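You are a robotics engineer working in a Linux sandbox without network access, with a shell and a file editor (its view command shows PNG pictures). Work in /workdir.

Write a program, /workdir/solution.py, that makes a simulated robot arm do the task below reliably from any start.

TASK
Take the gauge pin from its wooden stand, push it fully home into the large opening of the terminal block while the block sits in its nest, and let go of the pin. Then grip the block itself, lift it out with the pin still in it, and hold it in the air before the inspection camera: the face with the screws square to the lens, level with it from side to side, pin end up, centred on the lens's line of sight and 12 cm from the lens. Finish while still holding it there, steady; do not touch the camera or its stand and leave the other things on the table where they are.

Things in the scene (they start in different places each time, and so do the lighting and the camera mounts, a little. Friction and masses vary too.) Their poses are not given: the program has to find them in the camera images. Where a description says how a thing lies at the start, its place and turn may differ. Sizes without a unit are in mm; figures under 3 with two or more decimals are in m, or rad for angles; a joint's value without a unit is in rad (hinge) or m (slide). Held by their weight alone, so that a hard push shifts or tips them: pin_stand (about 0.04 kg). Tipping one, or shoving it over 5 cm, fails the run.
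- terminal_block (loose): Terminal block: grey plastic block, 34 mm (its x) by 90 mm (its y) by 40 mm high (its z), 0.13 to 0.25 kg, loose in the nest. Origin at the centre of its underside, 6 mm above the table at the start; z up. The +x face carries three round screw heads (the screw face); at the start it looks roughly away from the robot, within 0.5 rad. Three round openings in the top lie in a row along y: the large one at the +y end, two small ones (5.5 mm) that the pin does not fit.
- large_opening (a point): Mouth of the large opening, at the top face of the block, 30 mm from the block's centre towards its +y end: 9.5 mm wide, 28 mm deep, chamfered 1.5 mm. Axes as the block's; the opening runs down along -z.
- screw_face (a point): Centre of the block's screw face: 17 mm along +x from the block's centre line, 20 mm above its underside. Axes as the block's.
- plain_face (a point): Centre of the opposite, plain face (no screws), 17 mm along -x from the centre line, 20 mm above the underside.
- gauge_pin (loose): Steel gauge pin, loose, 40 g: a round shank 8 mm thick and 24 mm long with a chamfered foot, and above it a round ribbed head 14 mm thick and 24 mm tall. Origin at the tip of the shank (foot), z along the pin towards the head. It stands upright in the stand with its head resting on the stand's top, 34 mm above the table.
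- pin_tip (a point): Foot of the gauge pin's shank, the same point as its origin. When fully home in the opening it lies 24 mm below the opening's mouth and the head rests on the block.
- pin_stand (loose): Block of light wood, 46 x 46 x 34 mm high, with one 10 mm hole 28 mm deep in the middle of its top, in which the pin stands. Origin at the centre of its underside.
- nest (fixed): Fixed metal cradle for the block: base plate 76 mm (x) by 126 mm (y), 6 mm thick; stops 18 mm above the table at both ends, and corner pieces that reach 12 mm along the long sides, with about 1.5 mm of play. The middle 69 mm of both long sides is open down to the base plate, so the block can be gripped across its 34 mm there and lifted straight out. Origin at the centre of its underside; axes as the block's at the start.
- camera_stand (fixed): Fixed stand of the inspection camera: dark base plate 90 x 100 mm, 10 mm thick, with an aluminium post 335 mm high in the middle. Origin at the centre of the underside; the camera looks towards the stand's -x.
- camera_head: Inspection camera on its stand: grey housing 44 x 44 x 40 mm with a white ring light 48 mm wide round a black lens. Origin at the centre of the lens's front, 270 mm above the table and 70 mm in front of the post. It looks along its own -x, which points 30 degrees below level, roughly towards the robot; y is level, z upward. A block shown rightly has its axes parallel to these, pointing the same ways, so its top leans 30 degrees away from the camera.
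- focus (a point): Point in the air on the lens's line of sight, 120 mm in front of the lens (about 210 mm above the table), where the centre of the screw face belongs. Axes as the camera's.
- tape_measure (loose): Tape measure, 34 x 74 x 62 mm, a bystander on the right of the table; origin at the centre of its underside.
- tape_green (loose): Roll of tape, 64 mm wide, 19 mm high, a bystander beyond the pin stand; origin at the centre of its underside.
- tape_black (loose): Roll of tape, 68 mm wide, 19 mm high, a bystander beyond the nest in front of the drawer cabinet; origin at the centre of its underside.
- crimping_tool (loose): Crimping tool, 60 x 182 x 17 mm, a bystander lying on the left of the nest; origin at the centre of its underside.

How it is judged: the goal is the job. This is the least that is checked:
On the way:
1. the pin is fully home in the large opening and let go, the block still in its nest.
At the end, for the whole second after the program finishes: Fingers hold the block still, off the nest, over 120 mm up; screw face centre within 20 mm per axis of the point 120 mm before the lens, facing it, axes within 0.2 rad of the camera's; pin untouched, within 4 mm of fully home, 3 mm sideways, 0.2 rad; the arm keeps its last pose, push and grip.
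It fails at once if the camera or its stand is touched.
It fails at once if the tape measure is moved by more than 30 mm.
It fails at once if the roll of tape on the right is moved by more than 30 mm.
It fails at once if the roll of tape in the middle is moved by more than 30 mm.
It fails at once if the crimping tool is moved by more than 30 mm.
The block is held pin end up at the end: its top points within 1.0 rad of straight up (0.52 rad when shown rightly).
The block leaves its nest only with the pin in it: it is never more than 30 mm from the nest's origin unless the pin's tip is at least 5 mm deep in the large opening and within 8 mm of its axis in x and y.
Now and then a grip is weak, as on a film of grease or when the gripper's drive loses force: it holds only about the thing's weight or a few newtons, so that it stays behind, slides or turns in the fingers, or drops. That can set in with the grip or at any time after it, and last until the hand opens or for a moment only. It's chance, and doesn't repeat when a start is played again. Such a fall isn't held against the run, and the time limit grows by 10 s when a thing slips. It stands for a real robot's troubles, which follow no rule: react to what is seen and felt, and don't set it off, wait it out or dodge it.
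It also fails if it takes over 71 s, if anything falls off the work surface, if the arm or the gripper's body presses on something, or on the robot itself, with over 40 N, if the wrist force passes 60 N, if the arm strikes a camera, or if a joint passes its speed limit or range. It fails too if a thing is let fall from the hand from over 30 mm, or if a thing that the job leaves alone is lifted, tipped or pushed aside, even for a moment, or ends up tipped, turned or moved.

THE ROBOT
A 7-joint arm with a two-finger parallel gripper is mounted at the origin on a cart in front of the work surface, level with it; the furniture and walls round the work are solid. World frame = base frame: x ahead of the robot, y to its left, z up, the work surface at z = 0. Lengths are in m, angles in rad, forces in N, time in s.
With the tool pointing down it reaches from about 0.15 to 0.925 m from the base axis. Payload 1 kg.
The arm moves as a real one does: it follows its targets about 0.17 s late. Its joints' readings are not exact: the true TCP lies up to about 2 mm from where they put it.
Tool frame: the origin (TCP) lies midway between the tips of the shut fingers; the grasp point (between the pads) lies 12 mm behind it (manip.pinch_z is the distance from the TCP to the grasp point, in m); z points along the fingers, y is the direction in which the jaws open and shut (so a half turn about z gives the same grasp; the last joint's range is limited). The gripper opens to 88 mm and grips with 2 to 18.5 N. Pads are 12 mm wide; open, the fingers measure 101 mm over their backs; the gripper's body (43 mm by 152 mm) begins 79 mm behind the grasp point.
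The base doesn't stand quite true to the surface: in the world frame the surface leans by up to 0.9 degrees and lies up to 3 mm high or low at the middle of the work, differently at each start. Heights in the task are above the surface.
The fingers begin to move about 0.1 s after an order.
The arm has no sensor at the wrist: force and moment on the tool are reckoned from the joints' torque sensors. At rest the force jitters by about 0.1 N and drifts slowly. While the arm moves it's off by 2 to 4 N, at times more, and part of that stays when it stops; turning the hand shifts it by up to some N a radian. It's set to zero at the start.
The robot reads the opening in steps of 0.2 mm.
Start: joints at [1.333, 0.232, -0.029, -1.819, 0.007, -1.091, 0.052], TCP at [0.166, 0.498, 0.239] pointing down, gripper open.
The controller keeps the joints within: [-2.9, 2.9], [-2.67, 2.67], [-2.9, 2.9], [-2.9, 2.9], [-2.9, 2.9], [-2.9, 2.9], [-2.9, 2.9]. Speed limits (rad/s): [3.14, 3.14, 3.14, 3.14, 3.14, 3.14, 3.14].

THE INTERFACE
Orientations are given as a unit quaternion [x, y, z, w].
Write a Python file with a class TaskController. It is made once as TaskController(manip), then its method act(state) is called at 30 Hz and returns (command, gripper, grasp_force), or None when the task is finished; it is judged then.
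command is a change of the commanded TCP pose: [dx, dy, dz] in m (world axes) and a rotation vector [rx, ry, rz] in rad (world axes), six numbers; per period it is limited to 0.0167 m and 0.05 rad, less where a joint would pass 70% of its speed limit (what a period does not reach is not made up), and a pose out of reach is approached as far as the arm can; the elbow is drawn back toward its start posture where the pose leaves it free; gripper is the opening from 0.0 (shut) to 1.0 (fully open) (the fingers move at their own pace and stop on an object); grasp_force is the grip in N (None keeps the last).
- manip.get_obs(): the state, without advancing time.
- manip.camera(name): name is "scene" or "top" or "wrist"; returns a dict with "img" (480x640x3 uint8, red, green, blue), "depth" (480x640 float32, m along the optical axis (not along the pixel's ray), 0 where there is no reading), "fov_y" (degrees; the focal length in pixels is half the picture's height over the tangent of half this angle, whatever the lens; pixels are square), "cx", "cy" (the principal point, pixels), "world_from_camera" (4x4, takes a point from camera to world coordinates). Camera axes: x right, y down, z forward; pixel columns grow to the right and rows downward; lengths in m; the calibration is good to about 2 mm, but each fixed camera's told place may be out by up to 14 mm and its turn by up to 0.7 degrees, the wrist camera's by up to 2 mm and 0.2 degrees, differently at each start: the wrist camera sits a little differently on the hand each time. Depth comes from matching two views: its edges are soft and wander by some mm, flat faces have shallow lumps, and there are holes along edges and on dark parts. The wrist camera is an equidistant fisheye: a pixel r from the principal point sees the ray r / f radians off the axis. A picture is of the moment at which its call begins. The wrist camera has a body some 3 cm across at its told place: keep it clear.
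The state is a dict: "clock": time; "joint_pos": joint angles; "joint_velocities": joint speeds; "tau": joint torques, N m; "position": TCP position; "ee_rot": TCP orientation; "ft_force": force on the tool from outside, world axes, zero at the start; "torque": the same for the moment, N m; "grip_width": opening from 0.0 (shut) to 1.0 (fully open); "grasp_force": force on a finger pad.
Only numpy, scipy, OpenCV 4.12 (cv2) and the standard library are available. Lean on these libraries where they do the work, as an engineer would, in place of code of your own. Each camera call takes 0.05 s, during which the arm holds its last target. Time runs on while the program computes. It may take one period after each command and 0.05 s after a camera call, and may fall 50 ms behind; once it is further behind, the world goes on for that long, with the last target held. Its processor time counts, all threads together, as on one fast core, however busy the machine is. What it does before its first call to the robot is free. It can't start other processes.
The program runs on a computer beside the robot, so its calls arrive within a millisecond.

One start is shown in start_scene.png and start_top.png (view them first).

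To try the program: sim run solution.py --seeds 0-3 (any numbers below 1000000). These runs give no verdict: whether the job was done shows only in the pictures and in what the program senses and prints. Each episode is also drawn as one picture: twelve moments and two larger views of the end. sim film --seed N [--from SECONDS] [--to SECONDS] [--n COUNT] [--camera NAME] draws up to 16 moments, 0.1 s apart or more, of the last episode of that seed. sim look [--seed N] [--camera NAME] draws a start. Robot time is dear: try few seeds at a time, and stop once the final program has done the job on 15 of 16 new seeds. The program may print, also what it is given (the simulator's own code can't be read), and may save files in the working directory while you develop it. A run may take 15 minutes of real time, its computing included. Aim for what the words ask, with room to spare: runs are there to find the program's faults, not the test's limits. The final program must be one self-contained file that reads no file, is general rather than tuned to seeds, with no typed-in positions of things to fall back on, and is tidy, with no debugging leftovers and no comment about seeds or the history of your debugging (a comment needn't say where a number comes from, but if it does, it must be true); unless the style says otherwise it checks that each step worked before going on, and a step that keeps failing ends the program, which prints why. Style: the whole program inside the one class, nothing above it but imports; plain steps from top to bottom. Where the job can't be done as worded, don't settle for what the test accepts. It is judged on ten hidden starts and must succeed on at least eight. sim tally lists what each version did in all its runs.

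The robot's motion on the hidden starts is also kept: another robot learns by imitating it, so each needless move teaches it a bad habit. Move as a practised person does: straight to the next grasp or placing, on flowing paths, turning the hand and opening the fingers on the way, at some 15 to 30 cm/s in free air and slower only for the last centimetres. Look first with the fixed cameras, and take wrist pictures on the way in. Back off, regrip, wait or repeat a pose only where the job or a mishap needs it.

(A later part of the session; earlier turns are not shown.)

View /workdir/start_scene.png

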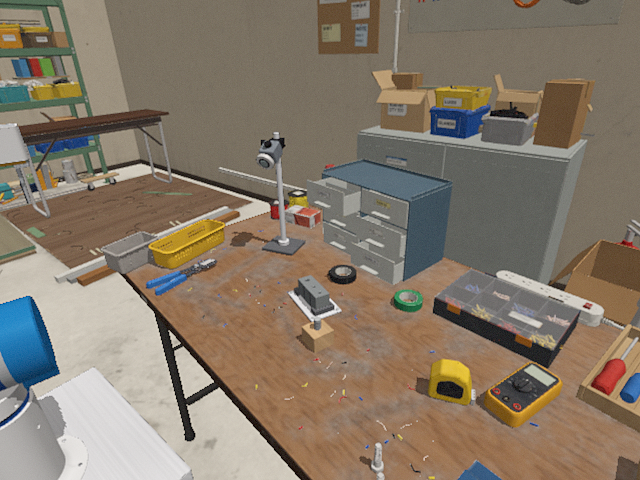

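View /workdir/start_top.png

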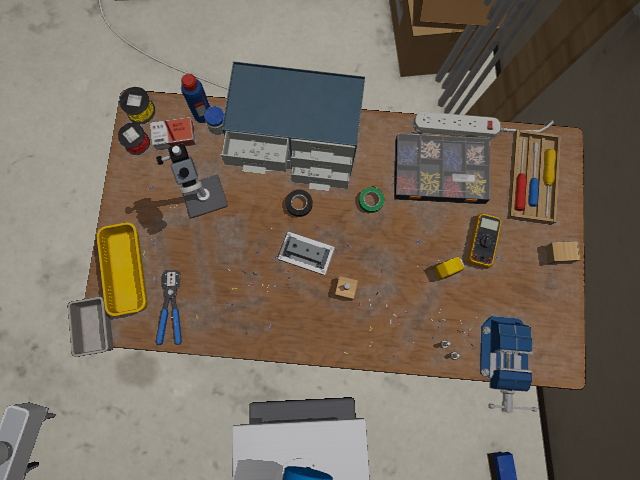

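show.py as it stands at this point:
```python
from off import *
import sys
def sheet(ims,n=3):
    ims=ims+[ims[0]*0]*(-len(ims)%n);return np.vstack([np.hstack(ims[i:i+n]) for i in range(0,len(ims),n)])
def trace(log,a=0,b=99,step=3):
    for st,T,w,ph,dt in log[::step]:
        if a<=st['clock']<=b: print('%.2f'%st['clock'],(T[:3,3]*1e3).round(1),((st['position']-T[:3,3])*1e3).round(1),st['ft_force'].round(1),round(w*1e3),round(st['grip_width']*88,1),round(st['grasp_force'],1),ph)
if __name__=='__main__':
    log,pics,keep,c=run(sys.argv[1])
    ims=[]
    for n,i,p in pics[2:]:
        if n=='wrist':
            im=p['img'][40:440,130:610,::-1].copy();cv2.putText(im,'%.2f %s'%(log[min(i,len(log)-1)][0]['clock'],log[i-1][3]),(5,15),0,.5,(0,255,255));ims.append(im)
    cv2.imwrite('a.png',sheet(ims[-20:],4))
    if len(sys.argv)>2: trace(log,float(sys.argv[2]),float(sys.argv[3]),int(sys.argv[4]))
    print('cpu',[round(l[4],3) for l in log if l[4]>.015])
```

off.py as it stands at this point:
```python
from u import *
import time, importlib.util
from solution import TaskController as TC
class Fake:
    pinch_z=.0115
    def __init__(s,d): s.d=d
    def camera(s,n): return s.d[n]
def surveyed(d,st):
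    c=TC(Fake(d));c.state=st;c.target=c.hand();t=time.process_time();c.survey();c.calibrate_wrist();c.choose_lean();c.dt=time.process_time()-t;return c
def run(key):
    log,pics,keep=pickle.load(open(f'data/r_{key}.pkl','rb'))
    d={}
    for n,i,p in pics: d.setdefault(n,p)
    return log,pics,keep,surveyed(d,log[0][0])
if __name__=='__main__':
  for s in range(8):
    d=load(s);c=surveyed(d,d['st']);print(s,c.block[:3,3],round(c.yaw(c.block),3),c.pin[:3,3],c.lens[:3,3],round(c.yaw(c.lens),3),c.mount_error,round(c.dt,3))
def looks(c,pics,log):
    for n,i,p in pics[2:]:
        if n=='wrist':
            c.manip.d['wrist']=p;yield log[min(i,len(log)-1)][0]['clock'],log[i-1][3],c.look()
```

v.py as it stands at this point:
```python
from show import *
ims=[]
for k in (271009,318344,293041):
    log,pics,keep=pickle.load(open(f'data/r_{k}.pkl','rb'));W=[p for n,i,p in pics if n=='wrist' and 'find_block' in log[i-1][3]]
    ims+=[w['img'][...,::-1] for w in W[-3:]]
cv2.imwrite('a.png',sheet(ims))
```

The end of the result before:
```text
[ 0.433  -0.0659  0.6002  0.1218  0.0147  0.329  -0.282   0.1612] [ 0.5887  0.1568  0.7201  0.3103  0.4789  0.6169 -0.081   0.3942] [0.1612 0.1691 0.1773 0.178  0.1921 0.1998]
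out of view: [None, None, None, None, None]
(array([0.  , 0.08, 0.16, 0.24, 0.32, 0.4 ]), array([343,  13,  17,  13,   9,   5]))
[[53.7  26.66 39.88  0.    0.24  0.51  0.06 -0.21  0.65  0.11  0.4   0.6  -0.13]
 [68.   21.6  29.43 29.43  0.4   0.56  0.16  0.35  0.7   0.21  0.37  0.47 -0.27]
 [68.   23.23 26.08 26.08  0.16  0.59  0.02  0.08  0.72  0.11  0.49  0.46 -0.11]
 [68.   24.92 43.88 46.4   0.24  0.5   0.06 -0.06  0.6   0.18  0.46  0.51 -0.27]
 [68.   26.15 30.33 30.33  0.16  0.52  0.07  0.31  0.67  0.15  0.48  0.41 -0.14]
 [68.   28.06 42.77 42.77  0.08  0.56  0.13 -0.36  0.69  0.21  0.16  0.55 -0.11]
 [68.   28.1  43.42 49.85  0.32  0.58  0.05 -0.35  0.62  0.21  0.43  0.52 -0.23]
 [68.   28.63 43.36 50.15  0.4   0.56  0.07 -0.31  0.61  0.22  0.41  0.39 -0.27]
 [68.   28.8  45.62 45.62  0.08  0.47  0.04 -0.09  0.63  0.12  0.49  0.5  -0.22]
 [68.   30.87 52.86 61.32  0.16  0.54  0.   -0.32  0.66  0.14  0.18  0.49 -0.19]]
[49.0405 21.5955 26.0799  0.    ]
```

```bash
cd /workdir; sim run dev.py --seeds 30-37 > o.txt; grep -v -E "drawn|printed" o.txt; cat > ev.py <<'E'
from show import *
import re
from scipy.optimize import minimize
ims=[]
for k in re.findall(r'KEY (\d+)',open(sys.argv[1]).read()):
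    log,pics,keep,c=run(k)
    c.manip.d['wrist']=[p for n,i,p in pics if n=='wrist'][-1];p=c.shoot('wrist');L=keep['lens']
    q=c.apply(np.linalg.inv(L),p.points[c.crisp(p)]);q=q[(np.hypot(q[:,1],q[:,2])<.008)&(abs(q[:,0])<.015)];dx=np.median(q[:,0])
    F=L@c.pose([dx,0,0],[0,-np.pi/2,0]);M=np.vstack([c.circle(.0142,0),c.circle(.011,0),c.circle(.024,-.001)]);F=c.fit_edges(p,F,M,.008,0)
    Lm=L.copy();Lm[:3,3]=F[:3,3];c.held=keep['held'];c.table=keep['table'];c.see_held(p,c.block_distance,.02,True);B=np.linalg.inv(Lm)@p.hand@c.held
    # camera yaw from lens centre and post, both seen by the wrist
    w=c.apply(np.linalg.inv(c.table),p.points[c.crisp(p)]);l=c.apply(np.linalg.inv(c.table),Lm[:3,3]);po=c.apply(np.linalg.inv(c.table)@L,[.081,0,0]);w=w[(np.linalg.norm(w[:,:2]-po[:2],axis=1)<.02)&(w[:,2]>.08)&(w[:,2]<.24)]
    e=c.apply(np.linalg.inv(c.table),p.pose[:3,3])[:2];m=np.median(w[:,:2],0);m+=.006*(m-e)/np.linalg.norm(m-e);dy=np.arctan2(*(m-l[:2])[::-1])-c.yaw(np.linalg.inv(c.table)@L)
    f=np.array([l[0]['ft_force'] for l in log if l[3].startswith('insert_pin/press_down/desc')]);f2=np.array([l[0]['ft_force'] for l in log if l[3].startswith(('release','insert_pin/press_down'))])
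    print(k,'screw face err mm',((c.apply(B,[.017,0,.02])-[-.12,0,0])*1e3).round(1),'rot',R.from_matrix(B[:3,:3]).as_rotvec().round(3),'yaw chk %.3f'%dy,'entry dF',abs(f-f[0]).max(0).round(1),'seat',(f2[:,2].max()-f[0,2]).round(1),'q',abs(np.array([l[0]['joint_pos'] for l in log])).max().round(2),'cpu',max(l[4] for l in log[1:]).__round__(3))
    im=p.image[...,::-1].copy()
    for u in c.project(p,c.apply(F,M[:,0])): cv2.circle(im,tuple(np.rint(u).astype(int)),0,(0,0,255),-1)
    ims.append(cv2.resize(im[200:450,290:],None,fx=1.4,fy=1.4))
    t=np.array([l[0]['clock'] for l in log]);P=np.array([l[0]['position'] for l in log])
S=sheet(ims,4);G=np.full((330,S.shape[1],3),255,np.uint8);v=np.linalg.norm(np.diff(P,axis=0),axis=1)/np.diff(t)
for y in(0,100,200,300): cv2.line(G,(0,320-y),(2000,320-y),(200,200,200))
cv2.polylines(G,[np.c_[t[1:]*150,320-v*1e3].astype(np.int32)],0,(255,0,0));cv2.polylines(G,[np.c_[t*150,320-P[:,2]*1e3].astype(np.int32)],0,(0,0,255));cv2.imwrite('a.png',np.vstack([S,G]))
E
python3 ev.py o.txt
```

View /workdir/a.png

```text
seed 30: ran (13.56 s, 0.17 s of it while the program computed)
  peaks (forces smoothed over 0.04 s; joint_speed as a share of its limit): {'wrist_N': 4.53, 'joint_speed': 0.32}
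    Done: the block is held before the lens with the pin home.
    KEY 244989 t 12.1083 lean 0.0 rooms [68, 43, 56, 56]
seed 31: ran (13.57 s, 0.18 s of it while the program computed)
  peaks (forces smoothed over 0.04 s; joint_speed as a share of its limit): {'wrist_N': 8.97, 'joint_speed': 0.43}
    Done: the block is held before the lens with the pin home.
    KEY 252174 t 12.1167 lean 0.0 rooms [68, 68, 56, 56]
seed 32: ran (13.2 s, 0.18 s of it while the program computed)
  peaks (forces smoothed over 0.04 s; joint_speed as a share of its limit): {'wrist_N': 6.54, 'joint_speed': 0.3}
    Done: the block is held before the lens with the pin home.
    KEY 283905 t 11.75 lean 0.0 rooms [68, 44, 43, 43]
seed 33: ran (12.93 s, 0.18 s of it while the program computed)
  peaks (forces smoothed over 0.04 s; joint_speed as a share of its limit): {'wrist_N': 5.42, 'joint_speed': 0.26}
    Done: the block is held before the lens with the pin home.
    KEY 317361 t 11.4833 lean 0.0 rooms [68, 66, 56, 56]
seed 34: ran (12.92 s, 0.17 s of it while the program computed)
  peaks (forces smoothed over 0.04 s; joint_speed as a share of its limit): {'wrist_N': 7.92, 'joint_speed': 0.36}
    Done: the block is held before the lens with the pin home.
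    KEY 297956 t 11.475 lean 0.0 rooms [68, 68, 56, 56]
seed 35: ran (13.68 s, 0.15 s of it while the program computed)
  peaks (forces smoothed over 0.04 s; joint_speed as a share of its limit): {'wrist_N': 7.06, 'joint_speed': 0.66}
    Done: the block is held before the lens with the pin home.
    KEY 297579 t 12.2333 lean 0.0 rooms [68, 68, 56, 56, 68]
seed 36: ran (13.46 s, 0.14 s of it while the program computed)
  peaks (forces smoothed over 0.04 s; joint_speed as a share of its limit): {'wrist_N': 6.37, 'joint_speed': 0.37}
    Done: the block is held before the lens with the pin home.
    KEY 285408 t 12.0083 lean 0.0 rooms [68, 41, 56, 56]
seed 37: ran (12.7 s, 0.15 s of it while the program computed)
  peaks (forces smoothed over 0.04 s; joint_speed as a share of its limit): {'wrist_N': 6.89, 'joint_speed': 0.38}
    Done: the block is held before the lens with the pin home.
    KEY 312457 t 11.25 lean 0.0 rooms [68, 34, 56, 48]
8 run
Traceback (most recent call last):
  File "/workdir/ev.py", line 7, in <module>
    c.manip.d['wrist']=[p for n,i,p in pics if n=='wrist'][-1];p=c.shoot('wrist');L=keep['lens']
                                                                                    ~~~~^^^^^^^^
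KeyError: 'lens'
```

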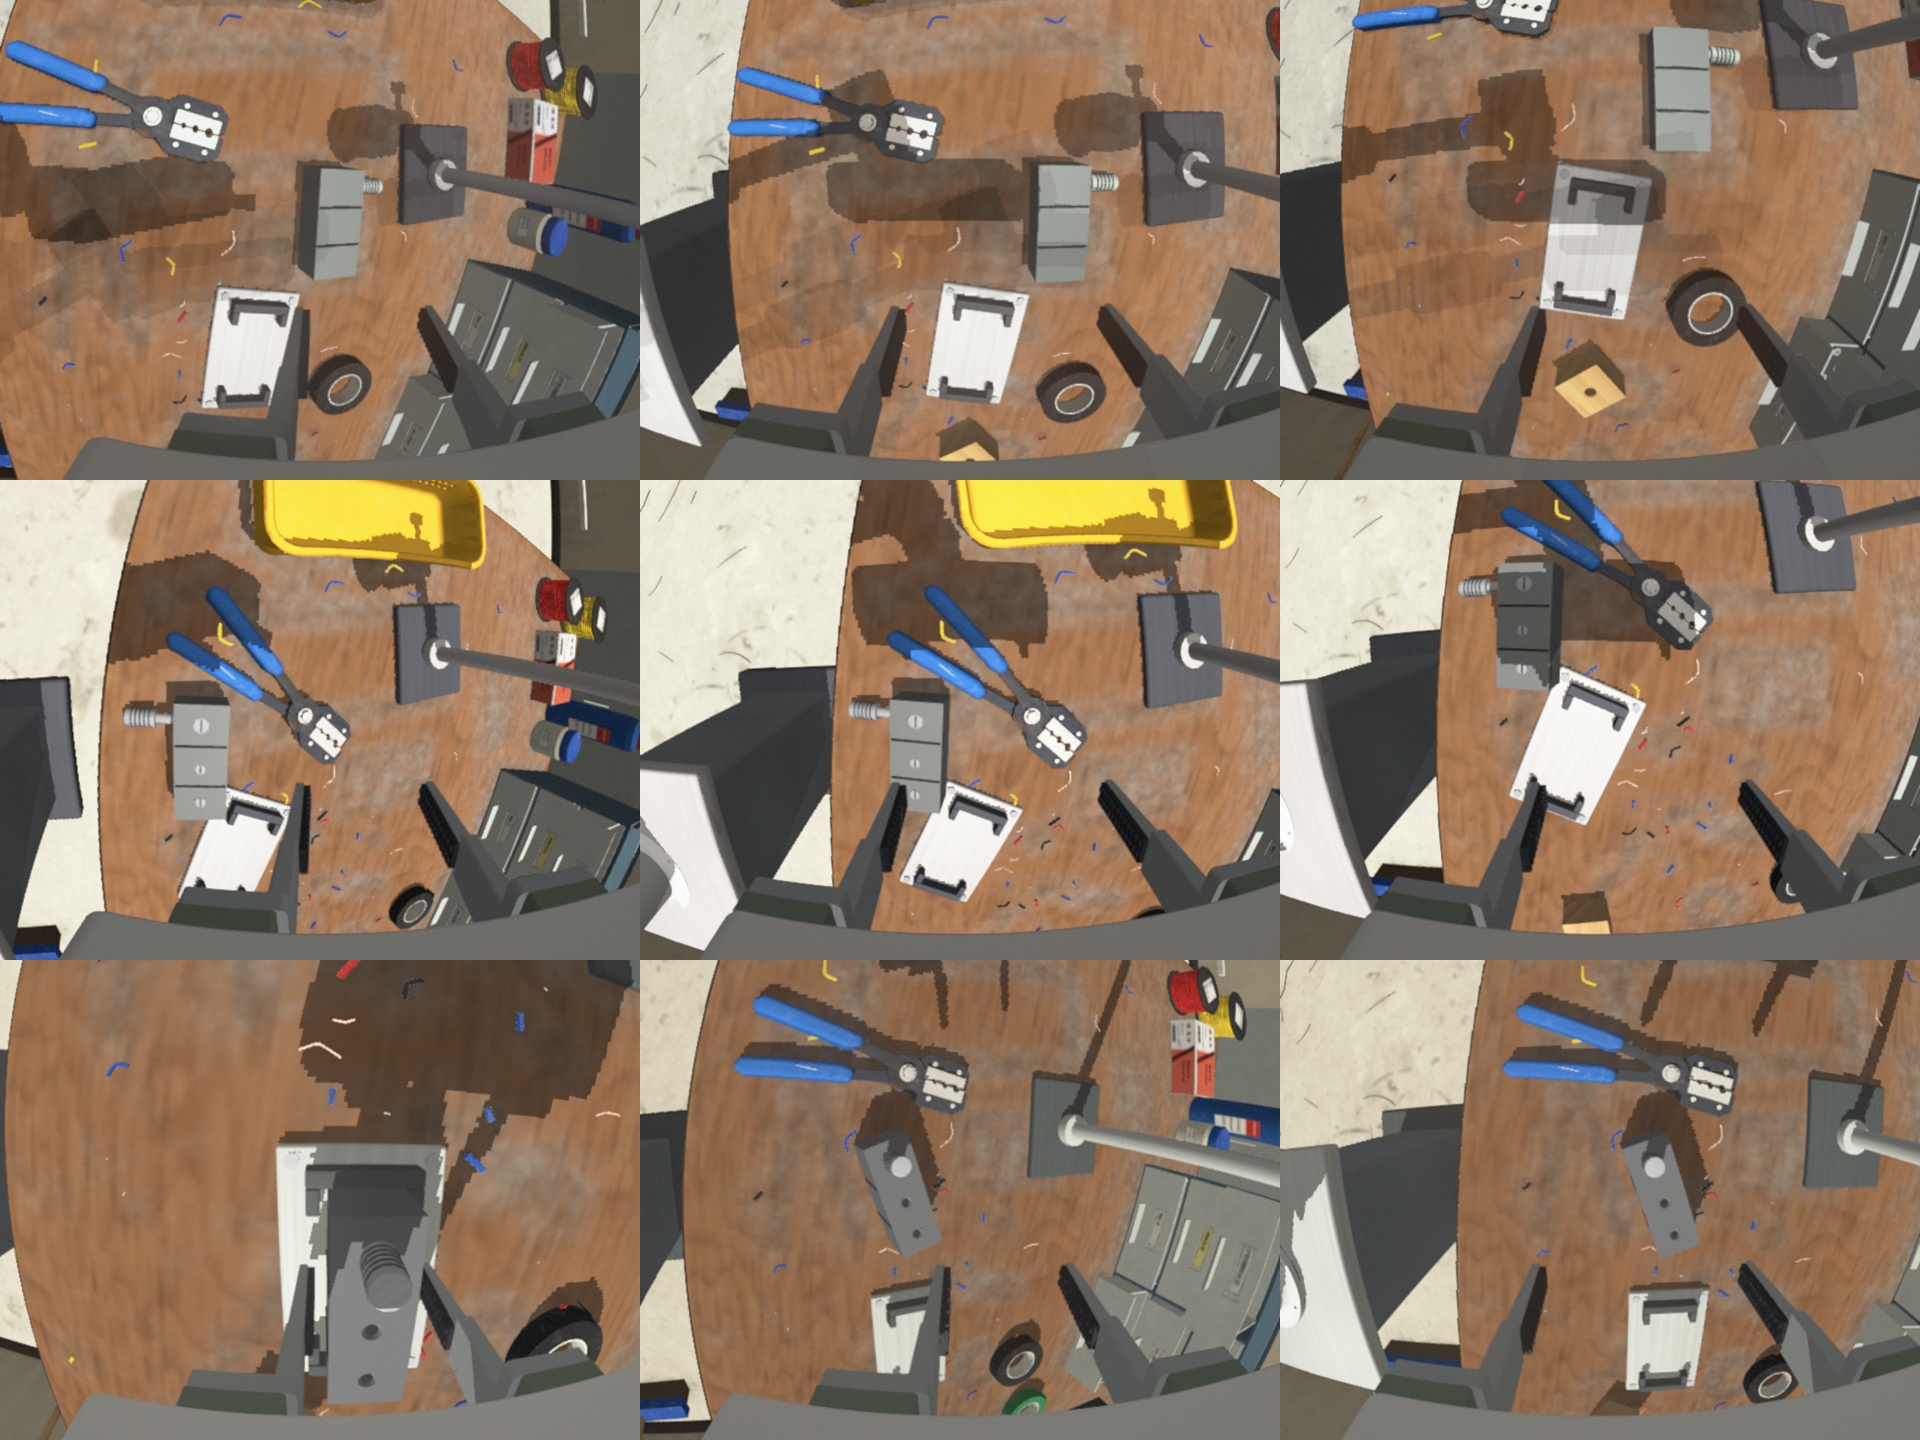

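```bash
cd /workdir; rm -f a.png; sed -i "s/L=keep\['lens'\]/L=keep['survey_error']@keep['surveyed'].lens/" ev.py; python3 ev.py o.txt; cat > v.py <<'E'
from off import *
log,pics,keep,c=run(297579)
for st,T,w,ph,dt in log[::3]:
    if 'show' in ph: print('%.2f'%st['clock'],T[:3,3],((st['position']-T[:3,3])*1e3).round(1),st['joint_pos'].round(2),abs(st['joint_velocities']).max().round(2),ph)
print(c.yaw(c.block),c.yaw(c.lens()))
E
python3 v.py
```

View /workdir/a.png

```text
244989 screw face err mm [ 1.  -2.8  0.8] rot [-0.002  0.    -0.   ] yaw chk -0.033 entry dF [0.9 1.2 1.2] seat 6.6 q 2.31 cpu 0.034
252174 screw face err mm [ 2.6  0.6 -1.6] rot [-0.001 -0.001  0.   ] yaw chk -0.019 entry dF [1.1 1.6 0.9] seat 10.0 q 2.29 cpu 0.036
283905 screw face err mm [ 1.  -1.3 -1.9] rot [ 0.001  0.002 -0.   ] yaw chk -0.025 entry dF [1.3 0.6 0.8] seat 7.0 q 2.2 cpu 0.041
317361 screw face err mm [ 4.4  0.6 -1.3] rot [-0.001 -0.001 -0.   ] yaw chk -0.004 entry dF [1.4 1.7 1.5] seat 5.8 q 2.11 cpu 0.037
297956 screw face err mm [ 3.7  0.4 -2.5] rot [-0.    -0.001  0.001] yaw chk -0.038 entry dF [0.8 1.3 1. ] seat 9.0 q 2.2 cpu 0.039
297579 screw face err mm [ 0.8  2.7 -0.9] rot [ 0.004 -0.001  0.001] yaw chk 0.002 entry dF [2.  1.5 1.2] seat 6.8 q 2.46 cpu 0.037
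285408 screw face err mm [ 1.1  0.3 -0.1] rot [ 0.005 -0.001  0.   ] yaw chk -0.010 entry dF [0.5 1.2 0.8] seat 7.0 q 2.31 cpu 0.033
312457 screw face err mm [-0.3  2.  -0.2] rot [ 0.002 -0.001 -0.   ] yaw chk -0.014 entry dF [1.4 0.9 1.3] seat 8.7 q 2.32 cpu 0.032
9.45 [ 0.4927 -0.0527  0.0197] [ 0.5  0.5 -3.9] [-0.02  0.5  -0.04 -2.06  0.05 -0.59 -2.1 ] 0.0 show_block/follow
9.55 [ 0.4928 -0.0528  0.0313] [ -0.    0.7 -15.3] [-0.02  0.5  -0.04 -2.06  0.05 -0.59 -2.1 ] 0.1 show_block/follow
9.65 [ 0.4929 -0.0529  0.0443] [ -2.4   1.  -23.7] [-0.02  0.49 -0.04 -2.06  0.05 -0.6  -2.1 ] 0.2 show_block/follow
9.75 [ 0.4928 -0.0524  0.0535] [ -2.3   0.6 -21.7] [-0.02  0.47 -0.04 -2.06  0.04 -0.63 -2.1 ] 0.25 show_block/follow
9.90 [ 0.4914 -0.0446  0.0628] [  1.5  -7.1 -13.2] [-0.01  0.44 -0.04 -2.05  0.04 -0.66 -2.09] 0.16 show_block/follow
10.00 [ 0.4886 -0.0293  0.0742] [  4.  -20.1 -17.6] [-0.01  0.43 -0.04 -2.05  0.04 -0.67 -2.09] 0.15 show_block/follow
10.10 [ 0.4846 -0.0075  0.0877] [  7.7 -33.6 -22.3] [ 0.01  0.41 -0.04 -2.05  0.04 -0.68 -2.06] 0.3 show_block/follow
10.20 [0.4801 0.0166 0.1012] [  9.1 -41.7 -24.5] [ 0.04  0.38 -0.05 -2.07  0.05 -0.67 -2.02] 0.53 show_block/follow
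10.30 [0.4755 0.041  0.1142] [ 10.1 -44.8 -24.3] [ 0.09  0.33 -0.05 -2.09  0.06 -0.65 -1.96] 0.74 show_block/follow
10.40 [0.4709 0.0657 0.1267] [ 10.4 -45.8 -23.5] [ 0.14  0.29 -0.06 -2.13  0.06 -0.61 -1.87] 0.99 show_block/follow
10.55 [0.4663 0.0904 0.1389] [  7.6 -34.7 -16.8] [ 0.25  0.21 -0.08 -2.18  0.03 -0.53 -1.69] 1.08 show_block/follow
10.65 [0.4617 0.1152 0.1509] [  8.6 -41.8 -19.5] [ 0.32  0.18 -0.1  -2.21 -0.01 -0.49 -1.57] 1.44 show_block/follow
10.75 [0.4574 0.1382 0.1619] [  9.2 -45.6 -20.8] [ 0.41  0.15 -0.13 -2.24 -0.09 -0.44 -1.4 ] 1.88 show_block/follow
10.85 [0.4537 0.158  0.1712] [  8.7 -45.4 -20.3] [ 0.51  0.13 -0.16 -2.27 -0.2  -0.4  -1.19] 2.05 show_block/follow
10.95 [0.4506 0.1747 0.1789] [  7.8 -42.4 -18.8] [ 0.61  0.11 -0.19 -2.28 -0.32 -0.38 -0.98] 2.0 show_block/follow
11.05 [0.4481 0.1881 0.1851] [  6.6 -36.6 -16.4] [ 0.69  0.09 -0.22 -2.29 -0.44 -0.37 -0.79] 1.61 show_block/follow
11.15 [0.4462 0.1982 0.1897] [  5.4 -29.8 -13.5] [ 0.75  0.08 -0.22 -2.3  -0.52 -0.38 -0.66] 1.1 show_block/follow
11.25 [0.445  0.205  0.1928] [  3.2 -24.5 -11.5] [ 0.79  0.08 -0.22 -2.3  -0.57 -0.4  -0.57] 0.66 show_block/follow
11.35 [0.4444 0.2078 0.1941] [  2.1 -18.5  -8.3] [ 0.81  0.07 -0.22 -2.29 -0.6  -0.42 -0.52] 0.34 show_block/follow
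11.45 [0.4444 0.2081 0.1943] [  1.4 -12.3  -5.3] [ 0.83  0.07 -0.22 -2.28 -0.61 -0.43 -0.49] 0.15 show_block/settle/wait
11.55 [0.4444 0.2081 0.1943] [ 1.3 -8.9 -3.8] [ 0.83  0.07 -0.21 -2.28 -0.61 -0.43 -0.48] 0.06 show_block/settle/wait
11.65 [0.4456 0.2008 0.1912] [ 0.1 -0.7 -0.3] [ 0.83  0.07 -0.21 -2.28 -0.61 -0.44 -0.48] 0.02 show_block/follow
11.80 [0.4447 0.2059 0.1934] [ 1.1 -5.3 -2.1] [ 0.83  0.07 -0.21 -2.28 -0.62 -0.44 -0.48] 0.07 show_block/follow
11.90 [0.4444 0.2081 0.1943] [ 1.7 -5.1 -1.9] [ 0.84  0.07 -0.21 -2.28 -0.63 -0.44 -0.45] 0.38 show_block/follow
12.00 [0.4444 0.2081 0.1943] [ 1.5 -0.9  0. ] [ 0.85  0.07 -0.21 -2.28 -0.66 -0.44 -0.42] 0.24 show_block/settle/wait
12.10 [0.4444 0.2081 0.1943] [1.2 1.2 0.9] [ 0.85  0.07 -0.21 -2.28 -0.67 -0.44 -0.4 ] 0.09 show_block/settle/wait
12.20 [0.4444 0.2081 0.1943] [0.8 1.4 0.8] [ 0.86  0.07 -0.21 -2.28 -0.67 -0.44 -0.4 ] 0.03 show_block/settle
0.4446491838410624 0.02918644409879051
```

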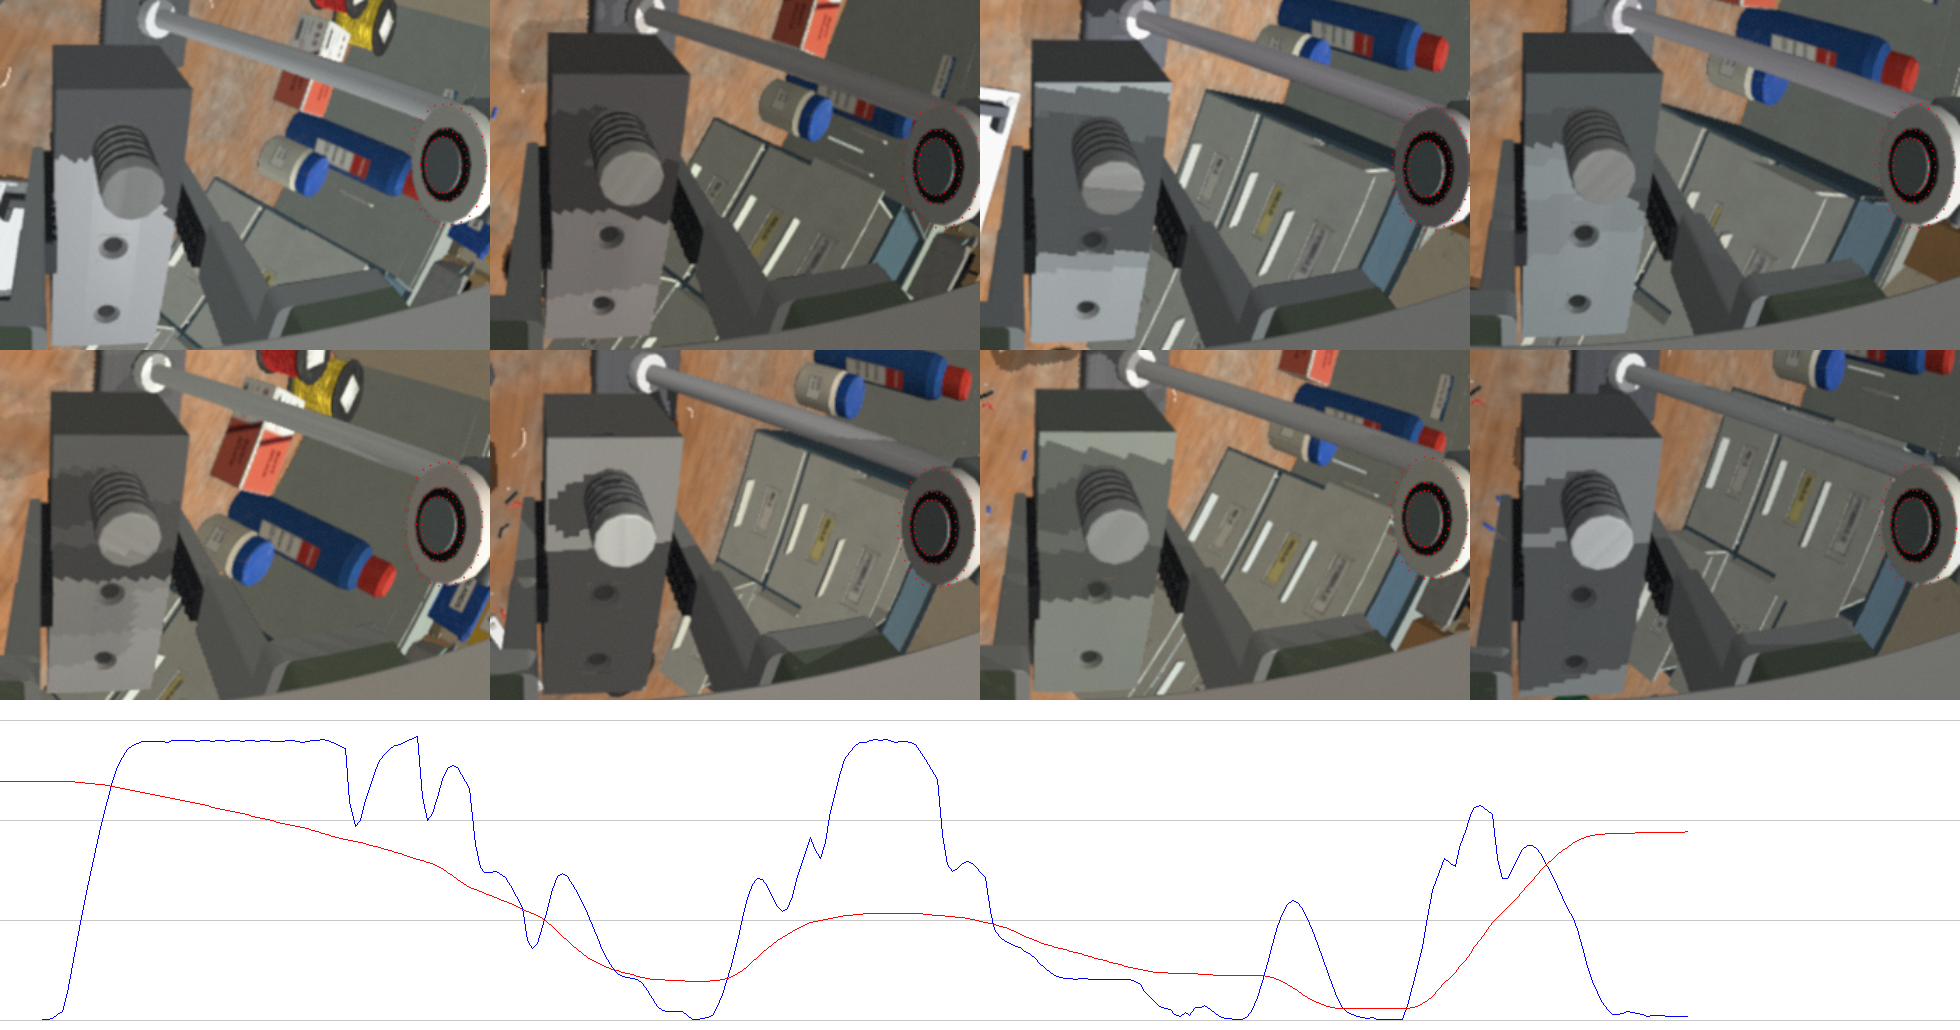

